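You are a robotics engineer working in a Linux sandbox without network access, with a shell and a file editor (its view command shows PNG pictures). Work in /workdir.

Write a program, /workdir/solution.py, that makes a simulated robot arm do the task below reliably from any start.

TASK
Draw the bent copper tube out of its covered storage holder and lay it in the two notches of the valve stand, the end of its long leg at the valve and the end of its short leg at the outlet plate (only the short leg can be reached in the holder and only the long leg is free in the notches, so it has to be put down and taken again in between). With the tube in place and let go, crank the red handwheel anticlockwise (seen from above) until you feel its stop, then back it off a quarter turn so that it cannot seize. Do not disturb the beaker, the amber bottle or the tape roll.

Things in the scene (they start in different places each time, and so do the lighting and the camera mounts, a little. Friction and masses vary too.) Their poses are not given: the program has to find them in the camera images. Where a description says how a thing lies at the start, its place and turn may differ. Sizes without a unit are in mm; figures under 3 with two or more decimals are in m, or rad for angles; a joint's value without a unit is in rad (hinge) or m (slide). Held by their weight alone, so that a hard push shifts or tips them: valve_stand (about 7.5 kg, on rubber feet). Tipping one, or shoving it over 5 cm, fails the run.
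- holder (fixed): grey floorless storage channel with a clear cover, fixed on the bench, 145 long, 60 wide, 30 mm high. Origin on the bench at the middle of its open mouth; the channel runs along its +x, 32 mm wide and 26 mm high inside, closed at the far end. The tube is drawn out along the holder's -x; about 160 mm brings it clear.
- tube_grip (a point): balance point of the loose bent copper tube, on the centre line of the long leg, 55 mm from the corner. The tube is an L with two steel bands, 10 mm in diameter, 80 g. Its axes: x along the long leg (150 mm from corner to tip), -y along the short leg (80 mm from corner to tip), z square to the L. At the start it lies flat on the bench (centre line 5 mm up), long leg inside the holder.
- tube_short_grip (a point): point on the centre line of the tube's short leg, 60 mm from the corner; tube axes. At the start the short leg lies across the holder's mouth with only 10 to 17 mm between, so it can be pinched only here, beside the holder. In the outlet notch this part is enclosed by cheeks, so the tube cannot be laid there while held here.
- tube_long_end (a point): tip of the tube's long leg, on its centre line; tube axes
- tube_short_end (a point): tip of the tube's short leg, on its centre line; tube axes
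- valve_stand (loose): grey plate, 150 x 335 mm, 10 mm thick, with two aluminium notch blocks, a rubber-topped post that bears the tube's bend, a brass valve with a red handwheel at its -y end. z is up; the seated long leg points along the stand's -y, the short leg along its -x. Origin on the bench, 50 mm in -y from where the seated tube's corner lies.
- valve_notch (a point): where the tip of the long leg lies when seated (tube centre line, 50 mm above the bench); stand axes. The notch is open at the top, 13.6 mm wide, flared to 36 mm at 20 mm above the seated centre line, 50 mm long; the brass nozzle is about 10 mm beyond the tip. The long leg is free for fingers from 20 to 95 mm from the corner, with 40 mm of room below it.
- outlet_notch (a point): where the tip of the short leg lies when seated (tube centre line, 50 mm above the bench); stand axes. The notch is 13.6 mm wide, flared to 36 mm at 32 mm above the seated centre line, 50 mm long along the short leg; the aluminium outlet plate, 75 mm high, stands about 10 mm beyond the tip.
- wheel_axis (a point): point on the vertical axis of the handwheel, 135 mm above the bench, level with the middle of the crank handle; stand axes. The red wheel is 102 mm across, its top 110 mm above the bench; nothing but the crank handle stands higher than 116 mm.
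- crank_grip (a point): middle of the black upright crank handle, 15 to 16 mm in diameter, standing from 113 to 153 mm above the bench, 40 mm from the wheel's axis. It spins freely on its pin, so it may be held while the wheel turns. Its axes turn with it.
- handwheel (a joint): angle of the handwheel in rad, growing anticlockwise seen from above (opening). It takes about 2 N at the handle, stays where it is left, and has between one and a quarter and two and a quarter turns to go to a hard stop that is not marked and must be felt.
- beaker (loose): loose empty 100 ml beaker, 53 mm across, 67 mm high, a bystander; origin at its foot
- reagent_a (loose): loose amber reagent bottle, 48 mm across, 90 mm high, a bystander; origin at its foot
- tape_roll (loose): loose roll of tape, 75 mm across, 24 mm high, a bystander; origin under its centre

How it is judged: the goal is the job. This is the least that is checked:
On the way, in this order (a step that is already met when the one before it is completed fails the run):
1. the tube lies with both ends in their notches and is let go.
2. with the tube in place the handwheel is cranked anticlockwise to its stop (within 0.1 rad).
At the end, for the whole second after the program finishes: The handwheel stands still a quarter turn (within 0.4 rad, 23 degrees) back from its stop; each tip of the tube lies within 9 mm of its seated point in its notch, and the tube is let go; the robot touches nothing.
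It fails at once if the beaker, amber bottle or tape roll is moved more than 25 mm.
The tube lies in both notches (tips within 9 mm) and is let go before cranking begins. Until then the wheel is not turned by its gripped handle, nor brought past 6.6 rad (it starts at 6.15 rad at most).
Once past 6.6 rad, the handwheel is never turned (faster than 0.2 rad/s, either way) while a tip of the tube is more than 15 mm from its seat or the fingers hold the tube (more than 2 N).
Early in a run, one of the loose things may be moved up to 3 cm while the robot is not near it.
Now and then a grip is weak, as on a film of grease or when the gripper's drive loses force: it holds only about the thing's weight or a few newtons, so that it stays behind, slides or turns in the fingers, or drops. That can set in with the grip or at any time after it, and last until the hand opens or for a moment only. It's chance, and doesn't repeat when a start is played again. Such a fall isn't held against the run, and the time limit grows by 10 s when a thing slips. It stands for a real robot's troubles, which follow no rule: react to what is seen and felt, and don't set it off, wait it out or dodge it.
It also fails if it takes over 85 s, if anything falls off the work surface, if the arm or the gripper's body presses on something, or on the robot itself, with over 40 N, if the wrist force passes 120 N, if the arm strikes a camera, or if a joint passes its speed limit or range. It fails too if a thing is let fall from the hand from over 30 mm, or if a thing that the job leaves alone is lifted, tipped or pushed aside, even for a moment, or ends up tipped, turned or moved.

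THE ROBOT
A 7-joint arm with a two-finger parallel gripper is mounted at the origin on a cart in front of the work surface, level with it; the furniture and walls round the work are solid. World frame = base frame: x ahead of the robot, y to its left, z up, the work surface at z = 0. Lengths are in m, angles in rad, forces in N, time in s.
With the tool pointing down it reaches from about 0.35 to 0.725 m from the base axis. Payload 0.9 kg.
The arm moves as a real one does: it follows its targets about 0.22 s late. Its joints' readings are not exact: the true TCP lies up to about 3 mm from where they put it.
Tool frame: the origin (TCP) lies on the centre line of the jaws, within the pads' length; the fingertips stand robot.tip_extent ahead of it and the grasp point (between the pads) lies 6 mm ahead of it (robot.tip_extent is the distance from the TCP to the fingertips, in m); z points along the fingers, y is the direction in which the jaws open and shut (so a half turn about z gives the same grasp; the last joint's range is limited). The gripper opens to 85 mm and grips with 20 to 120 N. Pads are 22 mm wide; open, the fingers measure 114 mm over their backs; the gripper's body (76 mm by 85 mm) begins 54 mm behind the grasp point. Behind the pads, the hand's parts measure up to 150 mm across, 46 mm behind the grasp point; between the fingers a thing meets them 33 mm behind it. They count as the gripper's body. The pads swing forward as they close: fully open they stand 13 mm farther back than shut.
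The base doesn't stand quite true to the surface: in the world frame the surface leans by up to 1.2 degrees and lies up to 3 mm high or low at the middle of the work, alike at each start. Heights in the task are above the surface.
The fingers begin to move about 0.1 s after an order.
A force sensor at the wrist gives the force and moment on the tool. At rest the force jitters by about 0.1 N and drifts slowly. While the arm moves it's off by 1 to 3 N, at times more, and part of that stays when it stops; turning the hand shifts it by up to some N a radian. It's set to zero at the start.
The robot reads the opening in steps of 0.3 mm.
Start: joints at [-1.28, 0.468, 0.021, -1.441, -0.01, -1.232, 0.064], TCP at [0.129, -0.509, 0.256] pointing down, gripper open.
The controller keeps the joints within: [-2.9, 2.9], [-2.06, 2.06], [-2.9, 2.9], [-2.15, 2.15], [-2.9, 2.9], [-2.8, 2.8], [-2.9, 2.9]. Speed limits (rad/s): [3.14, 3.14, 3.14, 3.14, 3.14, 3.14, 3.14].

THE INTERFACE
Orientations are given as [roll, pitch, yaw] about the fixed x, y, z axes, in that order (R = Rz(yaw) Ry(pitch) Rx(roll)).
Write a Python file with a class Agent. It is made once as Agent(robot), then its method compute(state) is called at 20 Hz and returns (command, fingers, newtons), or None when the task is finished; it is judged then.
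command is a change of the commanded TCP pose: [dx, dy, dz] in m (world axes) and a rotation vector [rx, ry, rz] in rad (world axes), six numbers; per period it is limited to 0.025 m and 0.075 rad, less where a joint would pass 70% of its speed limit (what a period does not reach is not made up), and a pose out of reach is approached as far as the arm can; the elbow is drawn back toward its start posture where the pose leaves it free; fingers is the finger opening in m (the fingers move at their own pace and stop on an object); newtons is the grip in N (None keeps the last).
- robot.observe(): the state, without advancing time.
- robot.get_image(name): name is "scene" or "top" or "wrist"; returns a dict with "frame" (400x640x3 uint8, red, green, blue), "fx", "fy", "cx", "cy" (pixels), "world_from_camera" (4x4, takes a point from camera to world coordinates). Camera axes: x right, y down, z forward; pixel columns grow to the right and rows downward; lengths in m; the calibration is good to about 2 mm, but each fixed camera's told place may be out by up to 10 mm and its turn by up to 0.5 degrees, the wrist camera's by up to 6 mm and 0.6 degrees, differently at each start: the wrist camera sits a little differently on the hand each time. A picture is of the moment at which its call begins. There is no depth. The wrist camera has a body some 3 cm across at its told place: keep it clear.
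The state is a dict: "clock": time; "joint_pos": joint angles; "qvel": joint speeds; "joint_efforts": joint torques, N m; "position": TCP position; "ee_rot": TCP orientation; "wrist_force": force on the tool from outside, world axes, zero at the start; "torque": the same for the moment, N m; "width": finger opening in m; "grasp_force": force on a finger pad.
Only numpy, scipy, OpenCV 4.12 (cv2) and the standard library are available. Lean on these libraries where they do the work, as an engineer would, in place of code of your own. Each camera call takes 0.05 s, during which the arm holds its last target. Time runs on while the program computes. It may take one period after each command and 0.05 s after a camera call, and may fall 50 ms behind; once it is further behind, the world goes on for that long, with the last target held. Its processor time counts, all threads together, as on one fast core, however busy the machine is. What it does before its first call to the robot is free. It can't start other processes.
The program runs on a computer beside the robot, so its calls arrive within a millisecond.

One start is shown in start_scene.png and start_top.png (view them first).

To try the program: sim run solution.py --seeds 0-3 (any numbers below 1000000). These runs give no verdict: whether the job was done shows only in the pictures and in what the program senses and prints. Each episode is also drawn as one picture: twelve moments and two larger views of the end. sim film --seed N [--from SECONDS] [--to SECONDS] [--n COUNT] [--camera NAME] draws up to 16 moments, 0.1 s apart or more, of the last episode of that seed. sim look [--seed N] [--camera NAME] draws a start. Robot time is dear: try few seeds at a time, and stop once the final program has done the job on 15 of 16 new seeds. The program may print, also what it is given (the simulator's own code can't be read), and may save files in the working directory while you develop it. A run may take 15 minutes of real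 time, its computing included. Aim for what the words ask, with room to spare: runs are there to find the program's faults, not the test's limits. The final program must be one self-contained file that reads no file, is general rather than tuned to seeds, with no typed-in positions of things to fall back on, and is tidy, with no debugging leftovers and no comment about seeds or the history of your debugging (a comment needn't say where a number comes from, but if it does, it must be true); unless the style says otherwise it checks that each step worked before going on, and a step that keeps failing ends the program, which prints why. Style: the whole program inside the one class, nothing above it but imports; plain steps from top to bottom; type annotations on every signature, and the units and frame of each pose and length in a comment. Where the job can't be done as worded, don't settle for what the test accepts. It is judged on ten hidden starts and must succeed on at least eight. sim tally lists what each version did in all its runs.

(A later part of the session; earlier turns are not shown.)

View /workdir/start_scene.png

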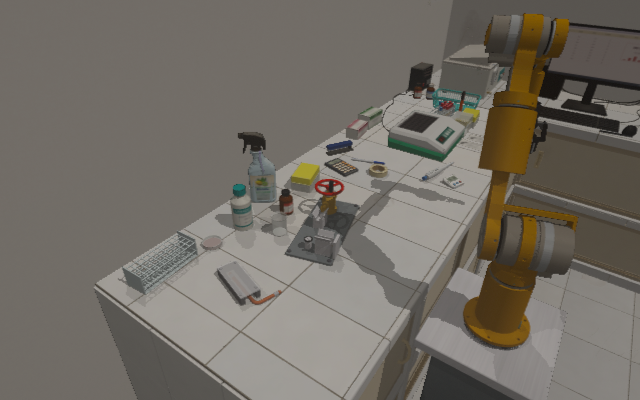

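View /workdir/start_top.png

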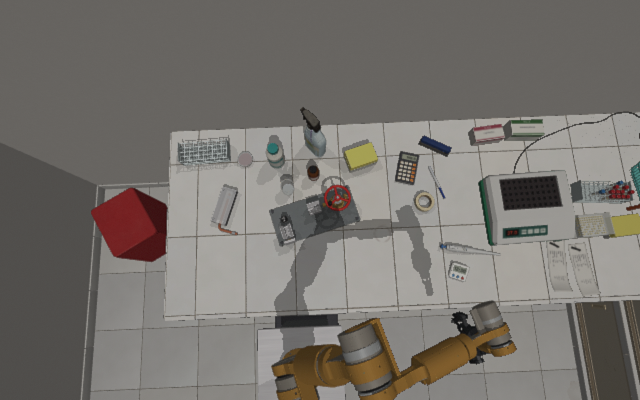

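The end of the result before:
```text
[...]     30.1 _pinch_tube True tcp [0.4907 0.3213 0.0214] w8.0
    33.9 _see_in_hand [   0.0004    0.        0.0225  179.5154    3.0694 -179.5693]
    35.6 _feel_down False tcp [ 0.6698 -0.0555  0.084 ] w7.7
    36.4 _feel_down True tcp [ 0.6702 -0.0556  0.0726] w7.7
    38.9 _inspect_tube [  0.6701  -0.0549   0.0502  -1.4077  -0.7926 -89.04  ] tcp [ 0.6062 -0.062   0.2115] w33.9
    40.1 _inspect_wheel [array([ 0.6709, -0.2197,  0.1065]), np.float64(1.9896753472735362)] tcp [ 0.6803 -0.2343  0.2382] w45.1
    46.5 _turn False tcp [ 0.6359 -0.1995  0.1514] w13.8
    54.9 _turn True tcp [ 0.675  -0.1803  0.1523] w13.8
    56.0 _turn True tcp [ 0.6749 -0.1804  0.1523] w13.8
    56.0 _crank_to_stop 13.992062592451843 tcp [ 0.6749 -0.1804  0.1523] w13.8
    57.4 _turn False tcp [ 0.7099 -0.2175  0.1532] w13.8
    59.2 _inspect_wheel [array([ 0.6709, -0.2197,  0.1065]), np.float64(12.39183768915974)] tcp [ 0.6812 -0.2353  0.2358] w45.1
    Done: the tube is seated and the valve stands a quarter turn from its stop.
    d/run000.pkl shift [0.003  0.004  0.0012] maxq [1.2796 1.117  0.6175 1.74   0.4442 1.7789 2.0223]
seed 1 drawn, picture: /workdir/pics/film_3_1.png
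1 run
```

View /workdir/pics/film_3_1.png

```bash
cd /workdir; cat > show.py <<'E'
import pickle,sys,cv2,numpy as np
log,ims,mount,fix=pickle.load(open(sys.argv[1],'rb'))
t0=float(sys.argv[2]) if len(sys.argv)>2 else 3.5; t1=float(sys.argv[3]) if len(sys.argv)>3 else 99
c=[]
for t,n,im in ims:
    if t0<=t<=t1:
        f=cv2.resize(im['frame'][...,::-1],(480,300),interpolation=cv2.INTER_AREA);cv2.putText(f,'%.1f'%t,(5,20),0,.7,(0,255,255),2);c.append(f)
while len(c)%3:c.append(c[0]*0)
cv2.imwrite('m.png',np.vstack([np.hstack(c[i:i+3]) for i in range(0,len(c),3)]))
E
cat > plot.py <<'E'
import pickle,sys,cv2,numpy as np
log,ims,mount,fix=pickle.load(open(sys.argv[1],'rb'))
np.set_printoptions(precision=1,suppress=True,linewidth=200)
t0,t1,k=float(sys.argv[2]),float(sys.argv[3]),int(sys.argv[4])
for st,h,ph,cr in [l for l in log if t0<=l[0]['clock']<=t1][::k]:
    x=''
    if cr:
        r=st['position'][:2]-cr['axis'];R=np.linalg.norm(r);r/=R;f=st['wrist_force']-cr['zero']
        x='ang %.2f R %.1f Ft %.1f Fr %.1f Fz %.1f ax %s'%(cr['angle'],R*1000,f[0]*r[1]-f[1]*r[0],f[:2]@r,f[2],cr['axis']*1000)
    print('%.2f'%st['clock'],ph,h[:3]*1000,st['position']*1000,st['wrist_force'],'w%.1f g%.0f'%(st['width']*1000,st['grasp_force']),x)
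E
python3 show.py d/run000.pkl; python3 plot.py d/run000.pkl 9.5 17 3; python3 plot.py d/run000.pkl 34 37 2;  python3 plot.py d/run000.pkl 41.5 54.2 6;  python3 plot.py d/run000.pkl 54.2 57.6 1
```

View /workdir/m.png

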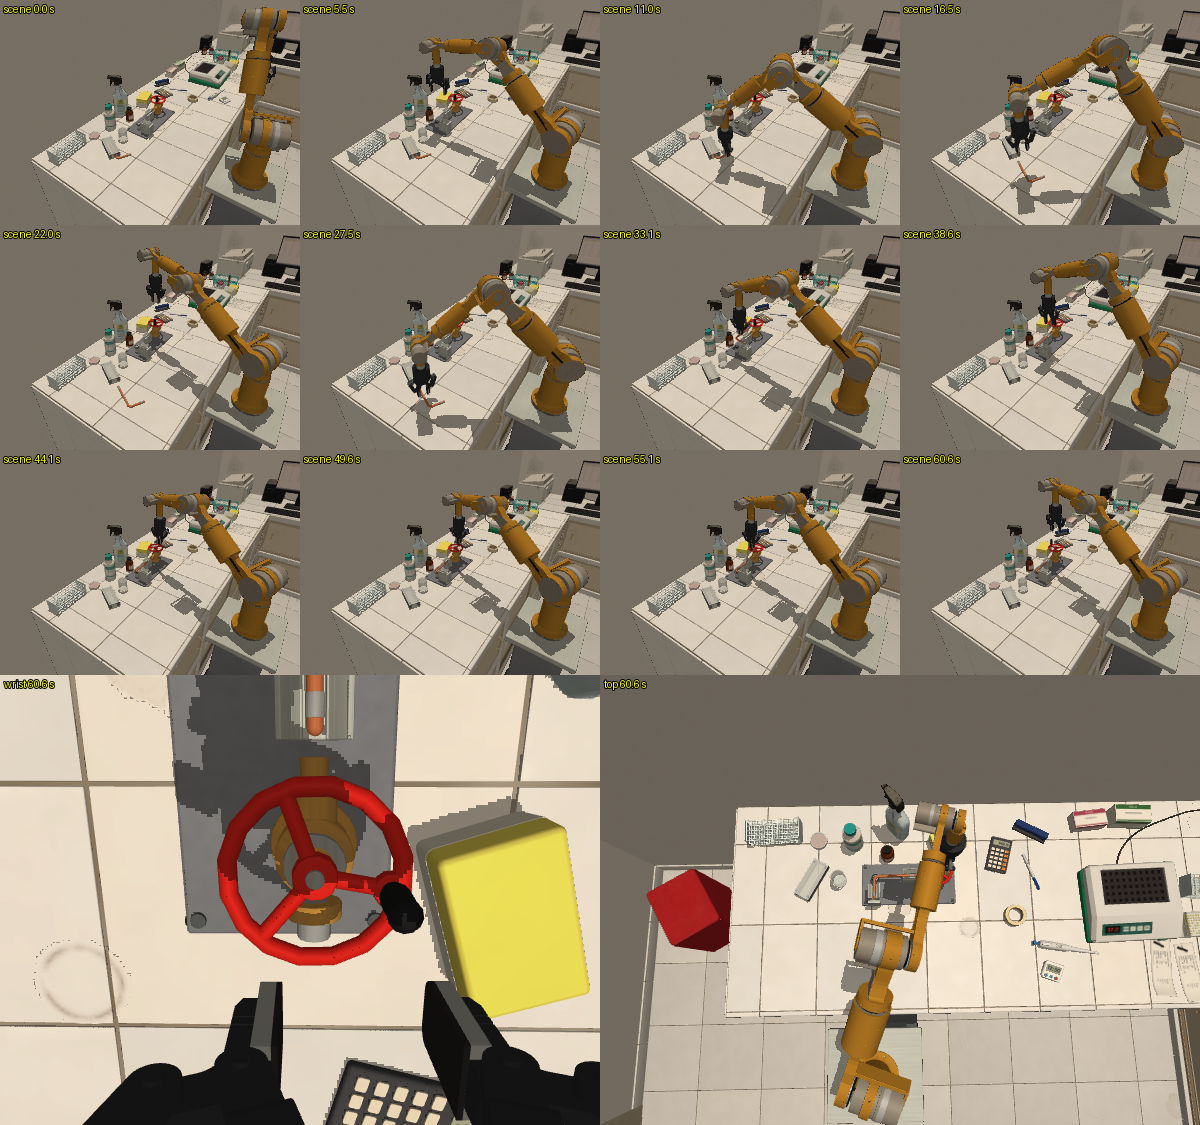

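```text
9.50 _feel_down [560.2 215.   27.6] [560.5 215.   30.8] [-0.8  3.4 -0.1] w33.9 g0 
9.65 _feel_down [560.2 215.   26.1] [560.4 214.9  29.6] [-0.6  3.2  0.3] w33.9 g0 
9.80 _feel_down [560.2 215.   24.6] [560.4 214.7  28. ] [-1.1  3.1  1. ] w33.9 g0 
9.95 _feel_down [560.2 215.   23.1] [560.3 214.6  26.4] [-1.2  3.3 -0.1] w33.9 g0 
10.10 _feel_down [560.2 215.   21.6] [560.4 214.5  24.9] [-0.5  3.4  0. ] w33.9 g0 
10.25 _feel_down [560.2 215.   20.1] [560.4 214.5  23.4] [-0.5  3.2  0.4] w33.9 g0 
10.40 _feel_down [560.2 215.   22.3] [560.4 214.6  22.3] [-2.3  3.9  7.8] w33.9 g4 
10.55 _pinch_tube [560.2 215.   24.3] [560.4 214.5  22.3] [-3.1  3.3 10.6] w33.9 g5 
10.70 _pinch_tube [560.2 215.   24.3] [561.7 213.8  22.7] [ 6.6 -1.2  9.7] w28.2 g4 
10.85 _pinch_tube [560.2 215.   24.3] [562.5 213.1  23.3] [ 3.8  0.8 10.7] w8.0 g43 
11.00  [560.2 215.   28.3] [562.5 213.2  23.3] [4.  0.8 7.4] w8.0 g42 
11.15  [553.9 218.5  28.3] [560.7 213.2  23.5] [-0.3  3.1 -0.9] w8.0 g41 
11.30  [538.1 227.   28.3] [557.2 215.   25.8] [-0.7  3.7 -0.5] w8.0 g41 
11.45  [519.2 237.3  28.3] [547.4 221.8  27.5] [-0.2  2.6 -1.2] w8.0 g41 
11.60  [500.4 247.6  28.3] [531.7 230.5  28.4] [-2.1  3.5 -0.9] w8.0 g41 
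11.75  [481.5 257.9  28.3] [513.7 240.6  28.8] [-0.5  2.7 -0.3] w8.0 g41 
11.90  [462.6 268.2  28.3] [495.2 250.6  28.9] [-1.1  4.1  1.1] w8.0 g41 
12.05  [443.7 278.5  28.3] [476.5 260.8  28.9] [ 0.5  3.1 -0.9] w8.0 g41 
12.20  [425.8 288.3  28.3] [457.6 271.1  28.9] [-0.8  4.2  0.3] w8.0 g41 
12.35  [416.4 293.4  28.3] [439.  281.2  28.9] [ 0.1  3.1 -1.4] w8.0 g41 
12.50  [415.3 294.   28.3] [424.3 289.2  28.9] [-1.9  3.8  0.7] w8.0 g41 
12.65  [415.3 294.   28.3] [417.6 292.7  28.9] [-0.9  3.8  0.1] w8.0 g41 
12.80 _feel_down [415.3 294.   26.8] [416.2 293.2  28.9] [-0.8  3.5 -0.4] w8.0 g41 
12.95 _feel_down [415.3 294.   25.3] [415.9 293.5  28.7] [-0.9  3.7 -0. ] w8.0 g41 
13.10 _feel_down [415.3 294.   23.8] [416.1 294.   28.6] [-0.8  3.5 -0.5] w8.0 g41 
13.25 _feel_down [415.3 294.   22.3] [416.  294.1  27.2] [-0.2  3.9 -0.2] w8.0 g41 
13.40 _feel_down [415.3 294.   20.8] [415.5 293.9  24.7] [-0.7  3.1 -0.5] w8.0 g41 
13.55 _feel_down [415.3 294.   19.3] [415.4 293.8  22.7] [-0.6  3.6 -0.2] w8.0 g41 
13.70 _feel_down [415.3 294.   17.8] [415.4 293.7  21.1] [-0.9  3.3 -0.9] w8.0 g41 
13.85 _feel_down [415.3 294.   19.7] [415.4 293.7  19.7] [-2.7  3.5  9.8] w8.0 g46 
14.00  [415.3 294.   19.7] [415.4 293.7  19.7] [-2.8  3.2  9.8] w8.0 g46 
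14.15 _inspect_tube [415.3 294.   21.7] [412.4 295.7  19.3] [-2.4  4.9  2.4] w28.5 g1 
14.30 _inspect_tube [415.3 294.   39.2] [413.6 295.   19.5] [-0.5  3.5  0.3] w33.9 g0 
14.45 _inspect_tube [415.3 294.   70.3] [412.1 293.   25.5] [-2.3  4.5 -1.3] w33.9 g0 
14.60 _inspect_tube [415.3 294.   87.8] [413.8 293.2  48.7] [ 0.1  4.3 -0.8] w33.9 g0 
14.75 _inspect_tube [417.  294.5  91.3] [414.9 293.5  73.1] [-0.1  3.1 -0.2] w33.9 g0 
14.90 _inspect_tube [423.7 296.5  97.6] [416.1 292.8  86.2] [-0.8  2.7  0.5] w33.9 g0 
15.05 _inspect_tube [433.9 299.3 107. ] [419.7 293.   92.6] [-1.2  3.7  0.2] w33.9 g0 
15.20 _inspect_tube [444.1 302.1 116.5] [426.9 295.4 100.1] [-1.9  2.2 -1.9] w33.9 g0 
15.35 _inspect_tube [454.4 304.7 125.9] [436.5 298.1 109.1] [-0.5  2.2  0.2] w33.9 g0 
15.50 _inspect_tube [464.8 307.2 135.3] [446.7 300.8 118.4] [-1.2  3.4 -0.3] w33.9 g0 
15.65 _inspect_tube [475.1 309.5 144.8] [457.  303.3 127.7] [-3.3  3.3 -0.6] w33.9 g0 
15.80 _inspect_tube [485.6 311.8 154.2] [467.4 305.9 137.9] [-2.2  2.7 -1.7] w33.9 g0 
15.95 _inspect_tube [492.6 313.2 160.5] [478.2 308.4 149.4] [-2.   1.5  0.7] w33.9 g0 
16.10 _inspect_tube [494.3 313.6 162. ] [487.6 310.4 158.2] [-3.9  0.9 -0.7] w33.9 g0 
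16.25 _inspect_tube [494.3 313.6 162. ] [493.  311.4 163. ] [-2.9  2.4 -0.5] w33.9 g0 
16.40 _inspect_tube [494.3 313.6 162. ] [495.2 311.7 164.5] [-2.5  1.7  0.2] w33.9 g0 
16.55 _inspect_tube [494.3 313.6 162. ] [495.2 311.8 163.6] [-3.1  1.8 -0.2] w33.9 g0 
16.70 _inspect_tube [494.3 313.6 162. ] [494.7 312.6 163. ] [-3.1  1.9  0.2] w33.9 g0 
16.85 _inspect_tube [494.3 313.6 162. ] [494.4 313.  162.8] [-3.   1.8  0.2] w33.9 g0 
17.00 _inspect_tube [494.3 313.6 162. ] [494.2 313.1 162.7] [-2.9  1.8  0.5] w33.9 g0 
34.00  [669.9 -55.  123.5] [669.8 -55.2 129.7] [-1.6  3.  -0.5] w7.7 g42 
34.10  [669.8 -55.1 115.8] [670.  -55.3 129. ] [-2.   3.3 -0.9] w7.7 g42 
34.20  [669.8 -55.2 111. ] [670.3 -55.3 127.3] [-2.2  2.9 -0.7] w7.7 g42 
34.30  [669.7 -55.2 110. ] [670.6 -55.4 123.5] [-2.3  2.6 -0.2] w7.7 g42 
34.40  [669.7 -55.2 110. ] [670.1 -55.4 117.3] [-1.9  2.9 -1.9] w7.7 g42 
34.50  [669.7 -55.2 110. ] [669.7 -55.4 113.3] [-1.1  3.2 -0.6] w7.7 g42 
34.60 _feel_down [669.7 -55.2 107. ] [669.8 -55.5 111.8] [-1.6  3.2 -0.4] w7.7 g42 
34.70 _feel_down [669.7 -55.2 104. ] [669.9 -55.5 111.1] [-1.8  2.9 -0.1] w7.7 g42 
34.80 _feel_down [669.7 -55.2 101. ] [670.  -55.5 109.2] [-1.8  2.5 -0.2] w7.7 g42 
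34.90 _feel_down [669.7 -55.2  98. ] [669.8 -55.5 106.3] [-1.2  2.3 -0.9] w7.7 g42 
35.00 _feel_down [669.7 -55.2  95. ] [669.8 -55.5 103.4] [-1.7  2.2  0. ] w7.7 g42 
35.10 _feel_down [669.7 -55.2  92. ] [669.7 -55.5 100.4] [-1.2  3.1  0.2] w7.7 g42 
35.20 _feel_down [669.7 -55.2  89. ] [669.8 -55.5  97.4] [-1.9  2.7 -0.7] w7.7 g42 
35.30 _feel_down [669.7 -55.2  86. ] [669.8 -55.5  94.4] [-1.5  3.2 -0.7] w7.7 g42 
35.40 _feel_down [669.7 -55.2  83. ] [669.7 -55.5  91.5] [-1.7  3.7 -0.8] w7.7 g42 
35.50 _feel_down [669.7 -55.2  80. ] [669.7 -55.5  88.4] [-1.2  2.2 -0.1] w7.7 g42 
35.60 _feel_down [669.7 -55.2  77. ] [669.8 -55.5  85.5] [-1.8  2.8 -0.1] w7.7 g42 
35.70 _feel_down [669.7 -55.2  75.8] [669.7 -55.5  82.4] [-1.4  2.7  0.5] w7.7 g42 
35.80 _feel_down [669.7 -55.2  74.6] [669.7 -55.4  79.6] [-1.6  3.6 -0.3] w7.7 g42 
35.90 _feel_down [669.7 -55.2  73.4] [669.8 -55.5  77.8] [-1.8  3.5  0.9] w7.7 g43 
36.00 _feel_down [669.7 -55.2  72.2] [670.  -55.5  76.6] [-1.9  2.8  1.4] w7.7 g43 
36.10 _feel_down [669.7 -55.2  71. ] [670.  -55.6  75.3] [-1.7  3.   1.6] w7.7 g43 
36.20 _feel_down [669.7 -55.2  69.8] [670.1 -55.7  74.1] [-1.9  2.8  2.1] w7.7 g43 
36.30 _feel_down [669.7 -55.2  68.6] [670.1 -55.6  72.9] [-1.5  3.1  3.8] w7.7 g43 
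36.40  [669.7 -55.2  72.7] [670.2 -55.6  72.6] [-3.5  3.5 10.2] w7.7 g44 
36.50  [669.7 -55.2  72.7] [670.3 -55.6  72.5] [-4.5  3.9 12.3] w7.7 g44 
36.60  [669.7 -55.2  72.7] [669.8 -55.3  71.7] [-2.1  3.   0.3] w21.1 g0 
36.70 _inspect_tube [669.7 -55.2  78.5] [669.7 -55.3  71.5] [-1.8  3.1  0.5] w33.6 g0 
36.80 _inspect_tube [669.7 -55.2  92.1] [669.6 -55.4  71.5] [-2.   3.  -0.3] w33.9 g0 
36.90 _inspect_tube [669.7 -55.2 113.5] [667.6 -55.3  73.3] [-2.4  2.6 -0.7] w33.9 g0 
37.00 _inspect_tube [669.7 -55.2 131. ] [667.1 -55.2  83.4] [-1.9  2.7  0.4] w33.9 g0 
41.50  [ 654.7 -183.2  160.3] [ 655.3 -183.7  190.3] [-0.9  2.5  1.1] w45.1 g0 
41.80  [ 654.7 -183.2  150.5] [ 654.5 -183.4  159.7] [-2.   3.   0.3] w45.1 g0 
42.10  [ 654.7 -183.2  150.5] [ 654.7 -183.5  151.9] [-1.7  3.2  0.5] w45.1 g0 ang 1.99 R 39.7 Ft -0.2 Fr -0.2 Fz -0.1 ax [ 670.9 -219.7]
42.40  [ 654.7 -183.2  150.5] [ 654.7 -183.3  151.5] [-3.7  4.6  6.7] w13.8 g39 ang 1.99 R 39.8 Ft -1.5 Fr 1.9 Fz 6.1 ax [ 670.9 -219.7]
42.70 _turn [ 638.2 -196.7  151. ] [ 653.7 -183.6  151.4] [ 1.   4.5 11.2] w13.8 g40 ang 2.53 R 40.0 Ft 2.7 Fr -0.2 Fz 10.6 ax [ 670.9 -219.7]
43.00 _turn [ 631.  -216.8  151.5] [ 639.7 -194.6  151.1] [-4.   7.4 11.9] w13.8 g40 ang 3.07 R 40.0 Ft 1.5 Fr 4.3 Fz 11.3 ax [ 670.8 -219.6]
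43.30 _turn [ 634.3 -237.4  152. ] [ 631.  -214.6  151.2] [-7.4  7.9  5. ] w13.8 g39 ang 3.61 R 39.4 Ft 3.7 Fr 6.3 Fz 4.4 ax [ 670.  -219.3]
43.60 _turn [ 648.3 -253.3  152.1] [ 634.9 -238.3  151.5] [-7.4  3.1  1.7] w13.8 g39 ang 4.15 R 39.5 Ft 2.4 Fr 5.3 Fz 1.1 ax [ 669.7 -219.4]
43.90 _turn [ 668.6 -259.6  152.1] [ 650.2 -254.5  152. ] [-5.7  1.   1.4] w13.8 g39 ang 4.69 R 39.9 Ft 2.3 Fr 4.2 Fz 0.8 ax [ 669.5 -219.6]
44.20 _turn [ 689.3 -254.4  152.1] [ 670.7 -260.2  152.4] [-3.8  4.9  3.7] w13.8 g39 ang 5.23 R 40.6 Ft 2.2 Fr -1.4 Fz 3.2 ax [ 669.5 -219.6]
44.50 _turn [ 704.3 -239.3  152.2] [ 690.3 -255.   152.7] [-4.4  4.4  4.5] w13.8 g39 ang 5.77 R 41.1 Ft 2.0 Fr -2.1 Fz 3.9 ax [ 669.5 -219.6]
44.80 _turn [ 709.5 -218.6  152.2] [ 705.2 -239.7  153.1] [ 1.1 -1.5  3.5] w13.8 g39 ang 6.31 R 40.9 Ft 3.0 Fr 4.8 Fz 2.9 ax [ 669.5 -219.7]
45.10 _turn [ 703.5 -198.3  152.5] [ 710.3 -216.9  152.8] [-1.9  0.9 10.5] w13.8 g40 ang 6.85 R 40.6 Ft 2.6 Fr -0.5 Fz 9.9 ax [ 669.8 -219.7]
45.40 _turn [ 687.7 -184.   152.9] [ 703.  -196.9  152.6] [-1.3  0.1  8.7] w13.8 g40 ang 7.39 R 40.3 Ft 3.0 Fr -1.8 Fz 8.1 ax [ 669.8 -219.7]
45.70 _turn [ 666.7 -179.9  153.1] [ 686.8 -183.6  152.3] [-0.6 -0.3  4.6] w13.8 g39 ang 7.93 R 40.0 Ft 2.5 Fr -3.1 Fz 4.1 ax [ 669.7 -219.8]
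46.00 _turn [ 646.6 -187.4  153.1] [ 666.5 -180.   151.8] [ 1.6 -3.6  1.4] w13.8 g39 ang 8.47 R 40.1 Ft 2.6 Fr -7.4 Fz 0.8 ax [ 669.7 -220.1]
46.30 _turn [ 633.3 -204.4  153.1] [ 648.4 -186.3  151.5] [ 2.7  0.6 -0.1] w13.8 g39 ang 9.01 R 40.4 Ft 2.0 Fr -4.7 Fz -0.7 ax [ 669.9 -220.5]
46.60 _turn [ 629.9 -219.7  153.1] [ 633.9 -203.4  151.4] [-0.5  4.9 -3.6] w13.8 g39 ang 9.40 R 39.9 Ft 1.7 Fr -0.4 Fz -4.2 ax [ 669.9 -220.6]
46.90 _turn [ 630.9 -226.9  152.6] [ 629.9 -218.4  151.7] [  9.    4.6 -19.2] w13.8 g39 ang 9.58 R 40.6 Ft 1.6 Fr -10.5 Fz -19.8 ax [ 670.4 -220.6]
47.20 _turn [ 633.3 -233.9  151.8] [ 630.5 -226.1  151.7] [  4.2   5.8 -13.8] w13.8 g39 ang 9.76 R 41.0 Ft 1.5 Fr -6.0 Fz -14.4 ax [ 671.1 -220.6]
47.50 _turn [ 636.6 -240.3  151.2] [ 632.4 -233.3  151.7] [  2.4   6.2 -10.3] w13.8 g39 ang 9.94 R 41.1 Ft 1.3 Fr -4.7 Fz -10.9 ax [ 671.4 -220.5]
47.80 _turn [ 640.8 -246.2  150.7] [ 636.5 -241.5  151.8] [-0.5  6.3 -8.1] w13.8 g40 ang 10.12 R 40.8 Ft 1.8 Fr -2.3 Fz -8.7 ax [ 671.5 -220.5]
48.10 _turn [ 645.9 -251.3  150.5] [ 641.3 -247.7  151.9] [-1.6  4.9 -5.1] w13.8 g40 ang 10.30 R 40.7 Ft 1.0 Fr -0.9 Fz -5.7 ax [ 671.5 -220.5]
48.40 _turn [ 651.9 -255.3  150.3] [ 646.9 -252.6  152. ] [-2.1  5.9 -1.7] w13.8 g40 ang 10.48 R 40.4 Ft 1.9 Fr -1.5 Fz -2.3 ax [ 671.5 -220.5]
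48.70 _turn [ 658.4 -258.3  150.3] [ 653.1 -256.3  152. ] [-2.7  5.3  1.7] w13.8 g41 ang 10.66 R 40.3 Ft 1.8 Fr -1.1 Fz 1.1 ax [ 671.5 -220.5]
49.00 _turn [ 665.4 -260.   150.5] [ 659.8 -258.9  152.1] [-2.4  6.2  6.2] w13.8 g41 ang 10.84 R 40.2 Ft 1.5 Fr -2.3 Fz 5.6 ax [ 671.5 -220.5]
49.30 _turn [ 672.6 -260.3  150.7] [ 666.7 -260.2  152.2] [-2.8  8.6  7. ] w13.8 g41 ang 11.02 R 40.2 Ft 1.8 Fr -4.9 Fz 6.4 ax [ 671.5 -220.3]
49.60 _turn [ 679.8 -258.8  151. ] [ 673.2 -260.5  152.3] [-4.8 11.6  7.3] w13.8 g41 ang 11.20 R 40.8 Ft 2.9 Fr -8.2 Fz 6.7 ax [ 671.5 -219.7]
49.90 _turn [ 686.6 -256.1  151.3] [ 679.8 -259.4  152.5] [-5.3 10.2  7.8] w13.8 g41 ang 11.38 R 41.2 Ft 2.3 Fr -7.3 Fz 7.2 ax [ 671.4 -219.1]
50.20 _turn [ 692.8 -252.2  151.5] [ 685.9 -257.5  152.6] [-6.6  9.   6.8] w13.8 g41 ang 11.56 R 41.7 Ft 2.8 Fr -6.8 Fz 6.2 ax [ 671.2 -218.5]
50.50 _turn [ 698.2 -247.3  151.8] [ 691.6 -254.5  152.7] [-6.5  7.1  6.5] w13.8 g41 ang 11.74 R 41.9 Ft 2.6 Fr -5.5 Fz 5.9 ax [ 671. -218.]
50.80 _turn [ 702.8 -241.7  152. ] [ 696.7 -250.7  152.8] [-6.2  5.8  5.1] w13.8 g41 ang 11.92 R 42.0 Ft 2.2 Fr -4.7 Fz 4.5 ax [ 670.8 -217.7]
51.10 _turn [ 706.5 -235.4  152.1] [ 702.2 -244.6  153. ] [-4.5  3.2  4. ] w13.8 g41 ang 12.10 R 41.6 Ft 2.2 Fr -2.0 Fz 3.4 ax [ 670.7 -217.6]
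51.40 _turn [ 709.1 -228.7  152.1] [ 707.2 -236.   153.1] [-1.5  1.   4.2] w13.8 g41 ang 12.28 R 40.9 Ft 2.2 Fr 1.2 Fz 3.6 ax [ 670.7 -217.6]
51.70 _turn [ 710.5 -221.7  152.2] [ 709.6 -228.4  153. ] [-2.1  1.4  4.1] w13.8 g41 ang 12.46 R 40.4 Ft 2.2 Fr 0.1 Fz 3.5 ax [ 670.7 -217.6]
52.00 _turn [ 710.5 -214.5  152.6] [ 710.6 -221.7  152.8] [-4.2  1.  11.6] w13.8 g42 ang 12.64 R 40.2 Ft 2.8 Fr -2.3 Fz 11.0 ax [ 670.7 -217.5]
52.30 _turn [ 709.2 -207.4  153.1] [ 710.3 -214.4  152.8] [-5.2  0.6 10.6] w13.8 g42 ang 12.82 R 39.9 Ft 2.7 Fr -3.8 Fz 10.0 ax [ 670.5 -217.5]
52.60 _turn [ 706.5 -200.6  153.6] [ 708.7 -207.6  152.8] [-5.1 -0.3  8.8] w13.8 g41 ang 13.00 R 39.7 Ft 2.8 Fr -4.4 Fz 8.2 ax [ 670.3 -217.6]
52.90 _turn [ 702.7 -194.5  153.9] [ 705.9 -201.1  152.7] [-4.6  0.4  7.4] w13.8 g41 ang 13.18 R 39.5 Ft 1.5 Fr -4.1 Fz 6.8 ax [ 670.1 -217.7]
53.20 _turn [ 697.8 -189.2  154.1] [ 701.9 -195.1  152.5] [-3.7 -0.6  5.5] w13.8 g41 ang 13.36 R 39.3 Ft 2.2 Fr -4.2 Fz 4.9 ax [ 669.8 -217.8]
53.50 _turn [ 692.  -184.9  154.3] [ 696.8 -189.8  152.5] [-3.7 -1.3  2.3] w13.8 g41 ang 13.54 R 39.2 Ft 1.8 Fr -4.9 Fz 1.7 ax [ 669.6 -218. ]
53.80 _turn [ 685.5 -181.7  154.3] [ 690.6 -185.4  152.5] [-2.8 -2.4 -0.2] w13.8 g41 ang 13.72 R 39.2 Ft 2.2 Fr -5.6 Fz -0.8 ax [ 669.4 -218.3]
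54.10 _turn [ 678.4 -179.8  154.3] [ 684.2 -182.4  152.3] [-2.  -3.4 -1.4] w13.8 g41 ang 13.90 R 39.3 Ft 2.2 Fr -6.6 Fz -2.0 ax [ 669.2 -218.7]
54.20 _turn [ 676.  -179.4  154.3] [ 682.  -181.7  152.3] [-1.6 -1.9 -1.4] w13.8 g41 ang 13.96 R 39.3 Ft 1.8 Fr -5.1 Fz -2.0 ax [ 669.1 -218.8]
54.25 _turn [ 674.8 -179.3  154.3] [ 680.9 -181.4  152.2] [-1.9 -1.6 -1.2] w13.8 g41 ang 13.99 R 39.3 Ft 1.2 Fr -5.0 Fz -1.7 ax [ 669.1 -218.9]
54.30 _turn [ 673.6 -179.2  154.3] [ 679.7 -181.1  152.2] [-1.2 -2.6 -0.7] w13.8 g41 ang 14.02 R 39.4 Ft 2.0 Fr -5.8 Fz -1.3 ax [ 669.1 -219. ]
54.35 _turn [ 672.4 -179.2  154.3] [ 678.6 -180.8  152.2] [-0.5 -2.6 -1.8] w13.8 g41 ang 14.05 R 39.4 Ft 2.5 Fr -5.7 Fz -2.4 ax [ 669.1 -219. ]
54.40 _turn [ 671.2 -179.2  154.3] [ 677.4 -180.6  152.2] [-0.4 -3.2 -1.2] w13.8 g41 ang 14.08 R 39.5 Ft 2.5 Fr -6.3 Fz -1.7 ax [ 669.1 -219.1]
54.45 _turn [ 670.  -179.2  154.3] [ 676.2 -180.3  152.1] [-0.3 -3.  -1.9] w13.8 g41 ang 14.11 R 39.5 Ft 2.4 Fr -6.2 Fz -2.5 ax [ 669.  -219.2]
54.50 _turn [ 668.8 -179.3  154.3] [ 675.3 -180.2  152.1] [ 2.7 -2.9 -2.8] w13.8 g40 ang 14.14 R 39.6 Ft 5.2 Fr -5.7 Fz -3.4 ax [ 669.  -219.3]
54.55 _turn [ 675.1 -179.9  154.2] [ 675.1 -180.2  152.2] [ 4.8 -4.6 -4.9] w13.8 g40 ang 13.98 R 39.7 Ft 7.5 Fr -7.0 Fz -5.5 ax [ 669.  -219.4]
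54.60 _turn [ 675.1 -179.9  154.2] [ 674.8 -180.2  152.2] [ 7.8 -5.4 -6.8] w13.8 g40 ang 13.98 R 39.7 Ft 10.6 Fr -7.4 Fz -7.4 ax [ 669.  -219.4]
54.65 _turn [ 675.1 -179.9  154.2] [ 674.7 -180.1  152.3] [10.  -6.2 -9.3] w13.8 g40 ang 13.98 R 39.6 Ft 12.9 Fr -7.9 Fz -9.9 ax [ 669.  -219.4]
54.70 _turn [ 675.1 -179.9  154.2] [ 674.7 -180.2  152.3] [10.2 -5.7 -9.8] w13.8 g40 ang 13.98 R 39.6 Ft 13.0 Fr -7.4 Fz -10.4 ax [ 669.  -219.4]
54.75 _turn [ 675.1 -179.9  154.2] [ 674.7 -180.2  152.4] [  8.5  -5.1 -13.5] w13.8 g39 ang 13.98 R 39.6 Ft 11.2 Fr -7.0 Fz -14.1 ax [ 669.  -219.4]
54.80 _turn [ 675.1 -179.9  154.2] [ 674.8 -180.2  152.3] [  8.   -3.5 -12.4] w13.8 g39 ang 13.98 R 39.6 Ft 10.5 Fr -5.6 Fz -13.0 ax [ 669.  -219.4]
54.85 _turn [ 675.1 -179.9  154.2] [ 674.9 -180.3  152.4] [  6.9  -2.2 -11.5] w13.8 g39 ang 13.98 R 39.6 Ft 9.2 Fr -4.4 Fz -12.0 ax [ 669.  -219.4]
54.90 _turn [ 674.8 -179.9  154.1] [ 675.  -180.3  152.3] [  6.   -2.4 -11.1] w13.8 g40 ang 13.99 R 39.6 Ft 8.4 Fr -4.8 Fz -11.7 ax [ 669.  -219.4]
54.95 _turn [ 674.5 -179.9  154. ] [ 675.  -180.3  152.3] [  5.6  -2.2 -10.9] w13.8 g40 ang 14.00 R 39.6 Ft 8.0 Fr -4.6 Fz -11.5 ax [ 669.  -219.5]
55.00 _turn [ 674.2 -179.9  153.9] [ 675.  -180.3  152.4] [  5.5  -2.  -10.7] w13.8 g40 ang 14.01 R 39.7 Ft 7.8 Fr -4.4 Fz -11.2 ax [ 669.  -219.5]
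55.05 _turn [ 673.9 -179.9  153.8] [ 675.  -180.3  152.3] [  5.3  -2.1 -10.6] w13.8 g40 ang 14.01 R 39.8 Ft 7.7 Fr -4.5 Fz -11.2 ax [ 669.  -219.6]
55.10 _turn [ 673.6 -179.9  153.7] [ 675.  -180.3  152.4] [  5.3  -2.  -11. ] w13.8 g40 ang 14.02 R 39.8 Ft 7.7 Fr -4.4 Fz -11.5 ax [ 669.  -219.6]
55.15 _turn [ 673.3 -179.9  153.6] [ 675.  -180.3  152.3] [  5.4  -2.1 -10.8] w13.8 g40 ang 14.03 R 39.8 Ft 7.7 Fr -4.6 Fz -11.4 ax [ 669.  -219.7]
55.20 _turn [ 673.  -179.9  153.6] [ 675.  -180.3  152.3] [  5.3  -2.1 -10.8] w13.8 g40 ang 14.04 R 39.9 Ft 7.7 Fr -4.5 Fz -11.4 ax [ 669.  -219.7]
55.25 _turn [ 672.7 -180.   153.5] [ 675.  -180.2  152.3] [  5.1  -2.2 -10.8] w13.8 g40 ang 14.04 R 40.0 Ft 7.5 Fr -4.7 Fz -11.4 ax [ 669.  -219.8]
55.30 _turn [ 672.4 -180.   153.4] [ 675.  -180.2  152.3] [ 6.3 -2.7 -8.5] w13.8 g40 ang 14.05 R 40.1 Ft 8.7 Fr -4.9 Fz -9.1 ax [ 668.9 -219.9]
55.35 _turn [ 672.1 -180.   153.4] [ 675.  -180.2  152.2] [ 5.6 -2.7 -4.4] w13.8 g40 ang 14.06 R 40.2 Ft 8.0 Fr -5.0 Fz -5.0 ax [ 668.9 -219.9]
55.40 _turn [ 671.8 -180.1  153.3] [ 675.  -180.2  152.1] [ 5.  -2.8 -2.5] w13.8 g40 ang 14.07 R 40.2 Ft 7.5 Fr -5.3 Fz -3.1 ax [ 668.9 -220. ]
55.45 _turn [ 671.4 -180.1  153.3] [ 675.  -180.2  152.1] [ 5.4 -3.4 -3. ] w13.8 g40 ang 14.07 R 40.3 Ft 7.9 Fr -5.8 Fz -3.6 ax [ 668.9 -220.1]
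55.50 _turn [ 671.1 -180.2  153.3] [ 674.9 -180.1  152.2] [ 5.7 -4.  -3. ] w13.8 g40 ang 14.08 R 40.4 Ft 8.3 Fr -6.3 Fz -3.6 ax [ 668.9 -220.1]
55.55 _turn [ 670.8 -180.3  153.3] [ 674.9 -180.2  152.1] [ 7.  -3.7 -3.2] w13.8 g40 ang 14.09 R 40.5 Ft 9.5 Fr -5.9 Fz -3.8 ax [ 668.9 -220.2]
55.60 _turn [ 670.5 -180.3  153.3] [ 674.8 -180.2  152.1] [ 7.7 -4.1 -3.9] w13.8 g40 ang 14.10 R 40.6 Ft 10.3 Fr -6.2 Fz -4.5 ax [ 668.9 -220.3]
55.65 _turn [ 670.2 -180.4  153.2] [ 674.8 -180.2  152.2] [ 8.3 -4.3 -4. ] w13.8 g40 ang 14.10 R 40.7 Ft 10.9 Fr -6.3 Fz -4.5 ax [ 668.9 -220.4]
55.70 _turn [ 674.6 -180.9  153.2] [ 674.7 -180.2  152.1] [ 9.2 -4.4 -4.4] w13.8 g40 ang 13.99 R 40.7 Ft 11.8 Fr -6.3 Fz -4.9 ax [ 668.8 -220.5]
55.75 _turn [ 674.6 -180.9  153.2] [ 674.7 -180.2  152.2] [ 9.5 -4.5 -4.4] w13.8 g40 ang 13.99 R 40.7 Ft 12.1 Fr -6.4 Fz -5.0 ax [ 668.8 -220.5]
55.80 _turn [ 674.6 -180.9  153.2] [ 674.7 -180.1  152.2] [ 9.8 -4.5 -4.7] w13.8 g40 ang 13.99 R 40.8 Ft 12.4 Fr -6.3 Fz -5.3 ax [ 668.8 -220.5]
55.85 _turn [ 674.6 -180.9  153.2] [ 674.7 -180.2  152.2] [ 8.  -4.3 -7.1] w13.8 g40 ang 13.99 R 40.7 Ft 10.6 Fr -6.4 Fz -7.7 ax [ 668.8 -220.5]
55.90 _turn [ 674.6 -180.9  153.2] [ 674.8 -180.2  152.3] [  8.1  -3.2 -10.4] w13.8 g40 ang 13.99 R 40.7 Ft 10.6 Fr -5.3 Fz -11.0 ax [ 668.8 -220.5]
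55.95 _turn [ 674.6 -180.9  153.2] [ 674.8 -180.3  152.3] [ 7.2 -1.7 -9. ] w13.8 g40 ang 13.99 R 40.7 Ft 9.5 Fr -3.9 Fz -9.6 ax [ 668.8 -220.5]
56.00 _turn [ 674.6 -180.9  153.2] [ 674.9 -180.4  152.3] [ 6.4 -0.1 -7.9] w13.8 g40 ang 13.99 R 40.6 Ft 8.4 Fr -2.4 Fz -8.5 ax [ 668.8 -220.5]
56.05 _turn [ 677.  -181.3  153.2] [ 674.9 -180.4  152.3] [ 5.7  0.2 -7.6] w13.8 g40 ang 13.93 R 40.6 Ft 7.7 Fr -2.2 Fz -8.2 ax [ 668.8 -220.5]
56.10 _turn [ 679.3 -181.9  153.1] [ 675.  -180.3  152.2] [ 5.3  0.6 -7.5] w13.8 g40 ang 13.87 R 40.6 Ft 7.2 Fr -1.8 Fz -8.1 ax [ 668.8 -220.5]
56.15 _turn [ 681.6 -182.6  153. ] [ 675.  -180.4  152.3] [ 4.5  0.7 -7.7] w13.8 g40 ang 13.81 R 40.6 Ft 6.5 Fr -1.9 Fz -8.3 ax [ 668.8 -220.5]
56.20 _turn [ 683.9 -183.4  153. ] [ 675.1 -180.4  152.3] [ 2.5  0.4 -7.1] w13.8 g40 ang 13.75 R 40.6 Ft 4.5 Fr -2.5 Fz -7.7 ax [ 668.8 -220.5]
56.25 _turn [ 686.1 -184.4  152.9] [ 675.3 -180.4  152.2] [-0.7 -0.6 -5.7] w13.8 g40 ang 13.69 R 40.7 Ft 1.6 Fr -3.9 Fz -6.3 ax [ 668.8 -220.5]
56.30 _turn [ 688.2 -185.5  152.9] [ 675.7 -180.5  152.2] [-4.6  0.9 -5. ] w13.8 g40 ang 13.63 R 40.7 Ft -2.5 Fr -3.1 Fz -5.6 ax [ 668.8 -220.5]
56.35 _turn [ 690.3 -186.8  152.9] [ 677.5 -180.7  152.2] [-4.7  1.3 -4.8] w13.8 g40 ang 13.57 R 40.7 Ft -2.6 Fr -2.8 Fz -5.4 ax [ 668.8 -220.6]
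56.40 _turn [ 692.2 -188.2  152.8] [ 680.  -181.2  152.3] [-4.6  0.5 -5.2] w13.8 g40 ang 13.51 R 40.9 Ft -2.1 Fr -3.8 Fz -5.7 ax [ 668.8 -220.6]
56.45 _turn [ 694.1 -189.7  152.8] [ 682.5 -181.9  152.4] [-4.3 -0.4 -5.4] w13.8 g40 ang 13.45 R 41.1 Ft -1.3 Fr -4.6 Fz -6.0 ax [ 668.8 -220.6]
56.50 _turn [ 695.9 -191.3  152.7] [ 684.8 -182.7  152.4] [-5.2 -0.8 -6.4] w13.8 g40 ang 13.39 R 41.2 Ft -1.7 Fr -5.4 Fz -6.9 ax [ 668.8 -220.7]
56.55 _turn [ 697.6 -193.   152.7] [ 687.2 -183.7  152.5] [-5.5 -0.2 -5.8] w13.8 g40 ang 13.33 R 41.4 Ft -1.8 Fr -5.1 Fz -6.4 ax [ 668.8 -220.8]
56.60 _turn [ 699.2 -194.9  152.7] [ 689.4 -184.9  152.6] [-5.6 -0.3 -5.7] w13.8 g40 ang 13.27 R 41.5 Ft -1.6 Fr -5.3 Fz -6.3 ax [ 668.7 -220.8]
56.65 _turn [ 700.6 -196.8  152.6] [ 691.5 -186.1  152.6] [-5.5  1.4 -5.2] w13.8 g40 ang 13.21 R 41.6 Ft -2.2 Fr -3.9 Fz -5.8 ax [ 668.7 -220.8]
56.70 _turn [ 702.  -198.8  152.6] [ 693.4 -187.4  152.6] [-5.   2.2 -5. ] w13.8 g40 ang 13.15 R 41.6 Ft -2.0 Fr -3.1 Fz -5.6 ax [ 668.7 -220.9]
56.75 _turn [ 703.3 -200.8  152.6] [ 695.4 -188.8  152.7] [-4.7  2.3 -3.6] w13.8 g40 ang 13.09 R 41.8 Ft -1.6 Fr -3.0 Fz -4.2 ax [ 668.7 -220.9]
56.80 _turn [ 704.4 -202.9  152.5] [ 697.1 -190.3  152.7] [-5.1  2.7 -4. ] w13.8 g40 ang 13.03 R 41.8 Ft -2.0 Fr -3.0 Fz -4.6 ax [ 668.7 -220.9]
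56.85 _turn [ 705.4 -205.1  152.5] [ 698.8 -191.9  152.8] [-5.9  3.4 -3.2] w13.8 g40 ang 12.97 R 41.8 Ft -2.9 Fr -3.2 Fz -3.8 ax [ 668.6 -220.9]
56.90 _turn [ 706.3 -207.4  152.5] [ 700.5 -193.7  152.8] [-4.5  3.5 -2.2] w13.8 g40 ang 12.91 R 41.8 Ft -1.9 Fr -2.3 Fz -2.8 ax [ 668.6 -220.9]
56.95 _turn [ 707.  -209.6  152.5] [ 702.  -195.7  152.9] [-4.4  4.1 -2.9] w13.8 g40 ang 12.85 R 41.8 Ft -2.1 Fr -1.9 Fz -3.5 ax [ 668.6 -220.9]
57.00 _turn [ 707.6 -212.   152.5] [ 703.5 -197.8  152.9] [-3.7  4.1 -3.6] w13.8 g40 ang 12.79 R 41.8 Ft -1.7 Fr -1.5 Fz -4.1 ax [ 668.6 -220.9]
57.05 _turn [ 708.1 -214.3  152.4] [ 704.8 -200.   153. ] [-2.8  4.5 -3.7] w13.8 g40 ang 12.73 R 41.8 Ft -1.5 Fr -0.6 Fz -4.3 ax [ 668.6 -220.9]
57.10 _turn [ 708.4 -216.7  152.4] [ 706.1 -202.3  153. ] [-2.5  5.8 -3.4] w13.8 g40 ang 12.67 R 41.8 Ft -2.5 Fr 0.2 Fz -4.0 ax [ 668.6 -220.9]
57.15 _turn [ 708.6 -219.1  152.4] [ 707.1 -204.7  153.1] [-0.9  6.  -4.3] w13.8 g40 ang 12.61 R 41.8 Ft -2.0 Fr 1.6 Fz -4.8 ax [ 668.6 -220.9]
57.20 _turn [ 708.6 -221.5  152.4] [ 708.  -207.2  153.1] [ 0.   7.2 -4.4] w13.8 g40 ang 12.55 R 41.7 Ft -3.0 Fr 2.7 Fz -5.0 ax [ 668.7 -220.9]
57.25 _turn [ 708.6 -223.9  152.3] [ 708.7 -209.7  153.1] [ 0.4  7.  -5.2] w13.8 g40 ang 12.49 R 41.6 Ft -2.8 Fr 2.8 Fz -5.8 ax [ 668.7 -220.9]
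57.30 _turn [ 708.4 -226.2  152.3] [ 709.3 -212.3  153.2] [ 2.3  6.6 -4.5] w13.8 g40 ang 12.43 R 41.5 Ft -2.2 Fr 4.4 Fz -5.1 ax [ 668.7 -220.9]
57.35 _turn [ 708.4 -226.7  152.3] [ 709.7 -214.9  153.3] [ 3.4  6.9 -4.8] w13.8 g40 ang 12.42 R 41.4 Ft -2.6 Fr 5.4 Fz -5.3 ax [ 668.8 -220.9]
57.40  [ 708.4 -226.7  152.3] [ 709.9 -217.5  153.2] [ 3.3  5.3 -3.6] w13.8 g40 ang 12.42 R 41.3 Ft -1.4 Fr 5.0 Fz -4.2 ax [ 668.8 -220.9]
57.45  [ 708.4 -226.7  152.3] [ 710.1 -220.2  153.3] [ 2.7  5.2 -3.7] w13.8 g40 ang 12.42 R 41.3 Ft -1.5 Fr 4.3 Fz -4.3 ax [ 668.8 -220.9]
57.50  [ 708.4 -226.7  152.3] [ 710.  -222.5  153.3] [ 2.9  4.8 -3.6] w13.8 g40 ang 12.42 R 41.3 Ft -1.4 Fr 4.4 Fz -4.2 ax [ 668.8 -220.9]
57.55  [ 708.4 -226.7  152.3] [ 709.9 -224.4  153.3] [ 3.2  4.9 -4.3] w13.8 g40 ang 12.42 R 41.3 Ft -1.7 Fr 4.7 Fz -4.8 ax [ 668.8 -220.9]
57.60  [ 708.4 -226.7  152.3] [ 709.8 -225.6  153.3] [ 2.9  4.3 -4.2] w13.8 g40 ang 12.42 R 41.2 Ft -1.3 Fr 4.4 Fz -4.8 ax [ 668.8 -220.9]
```

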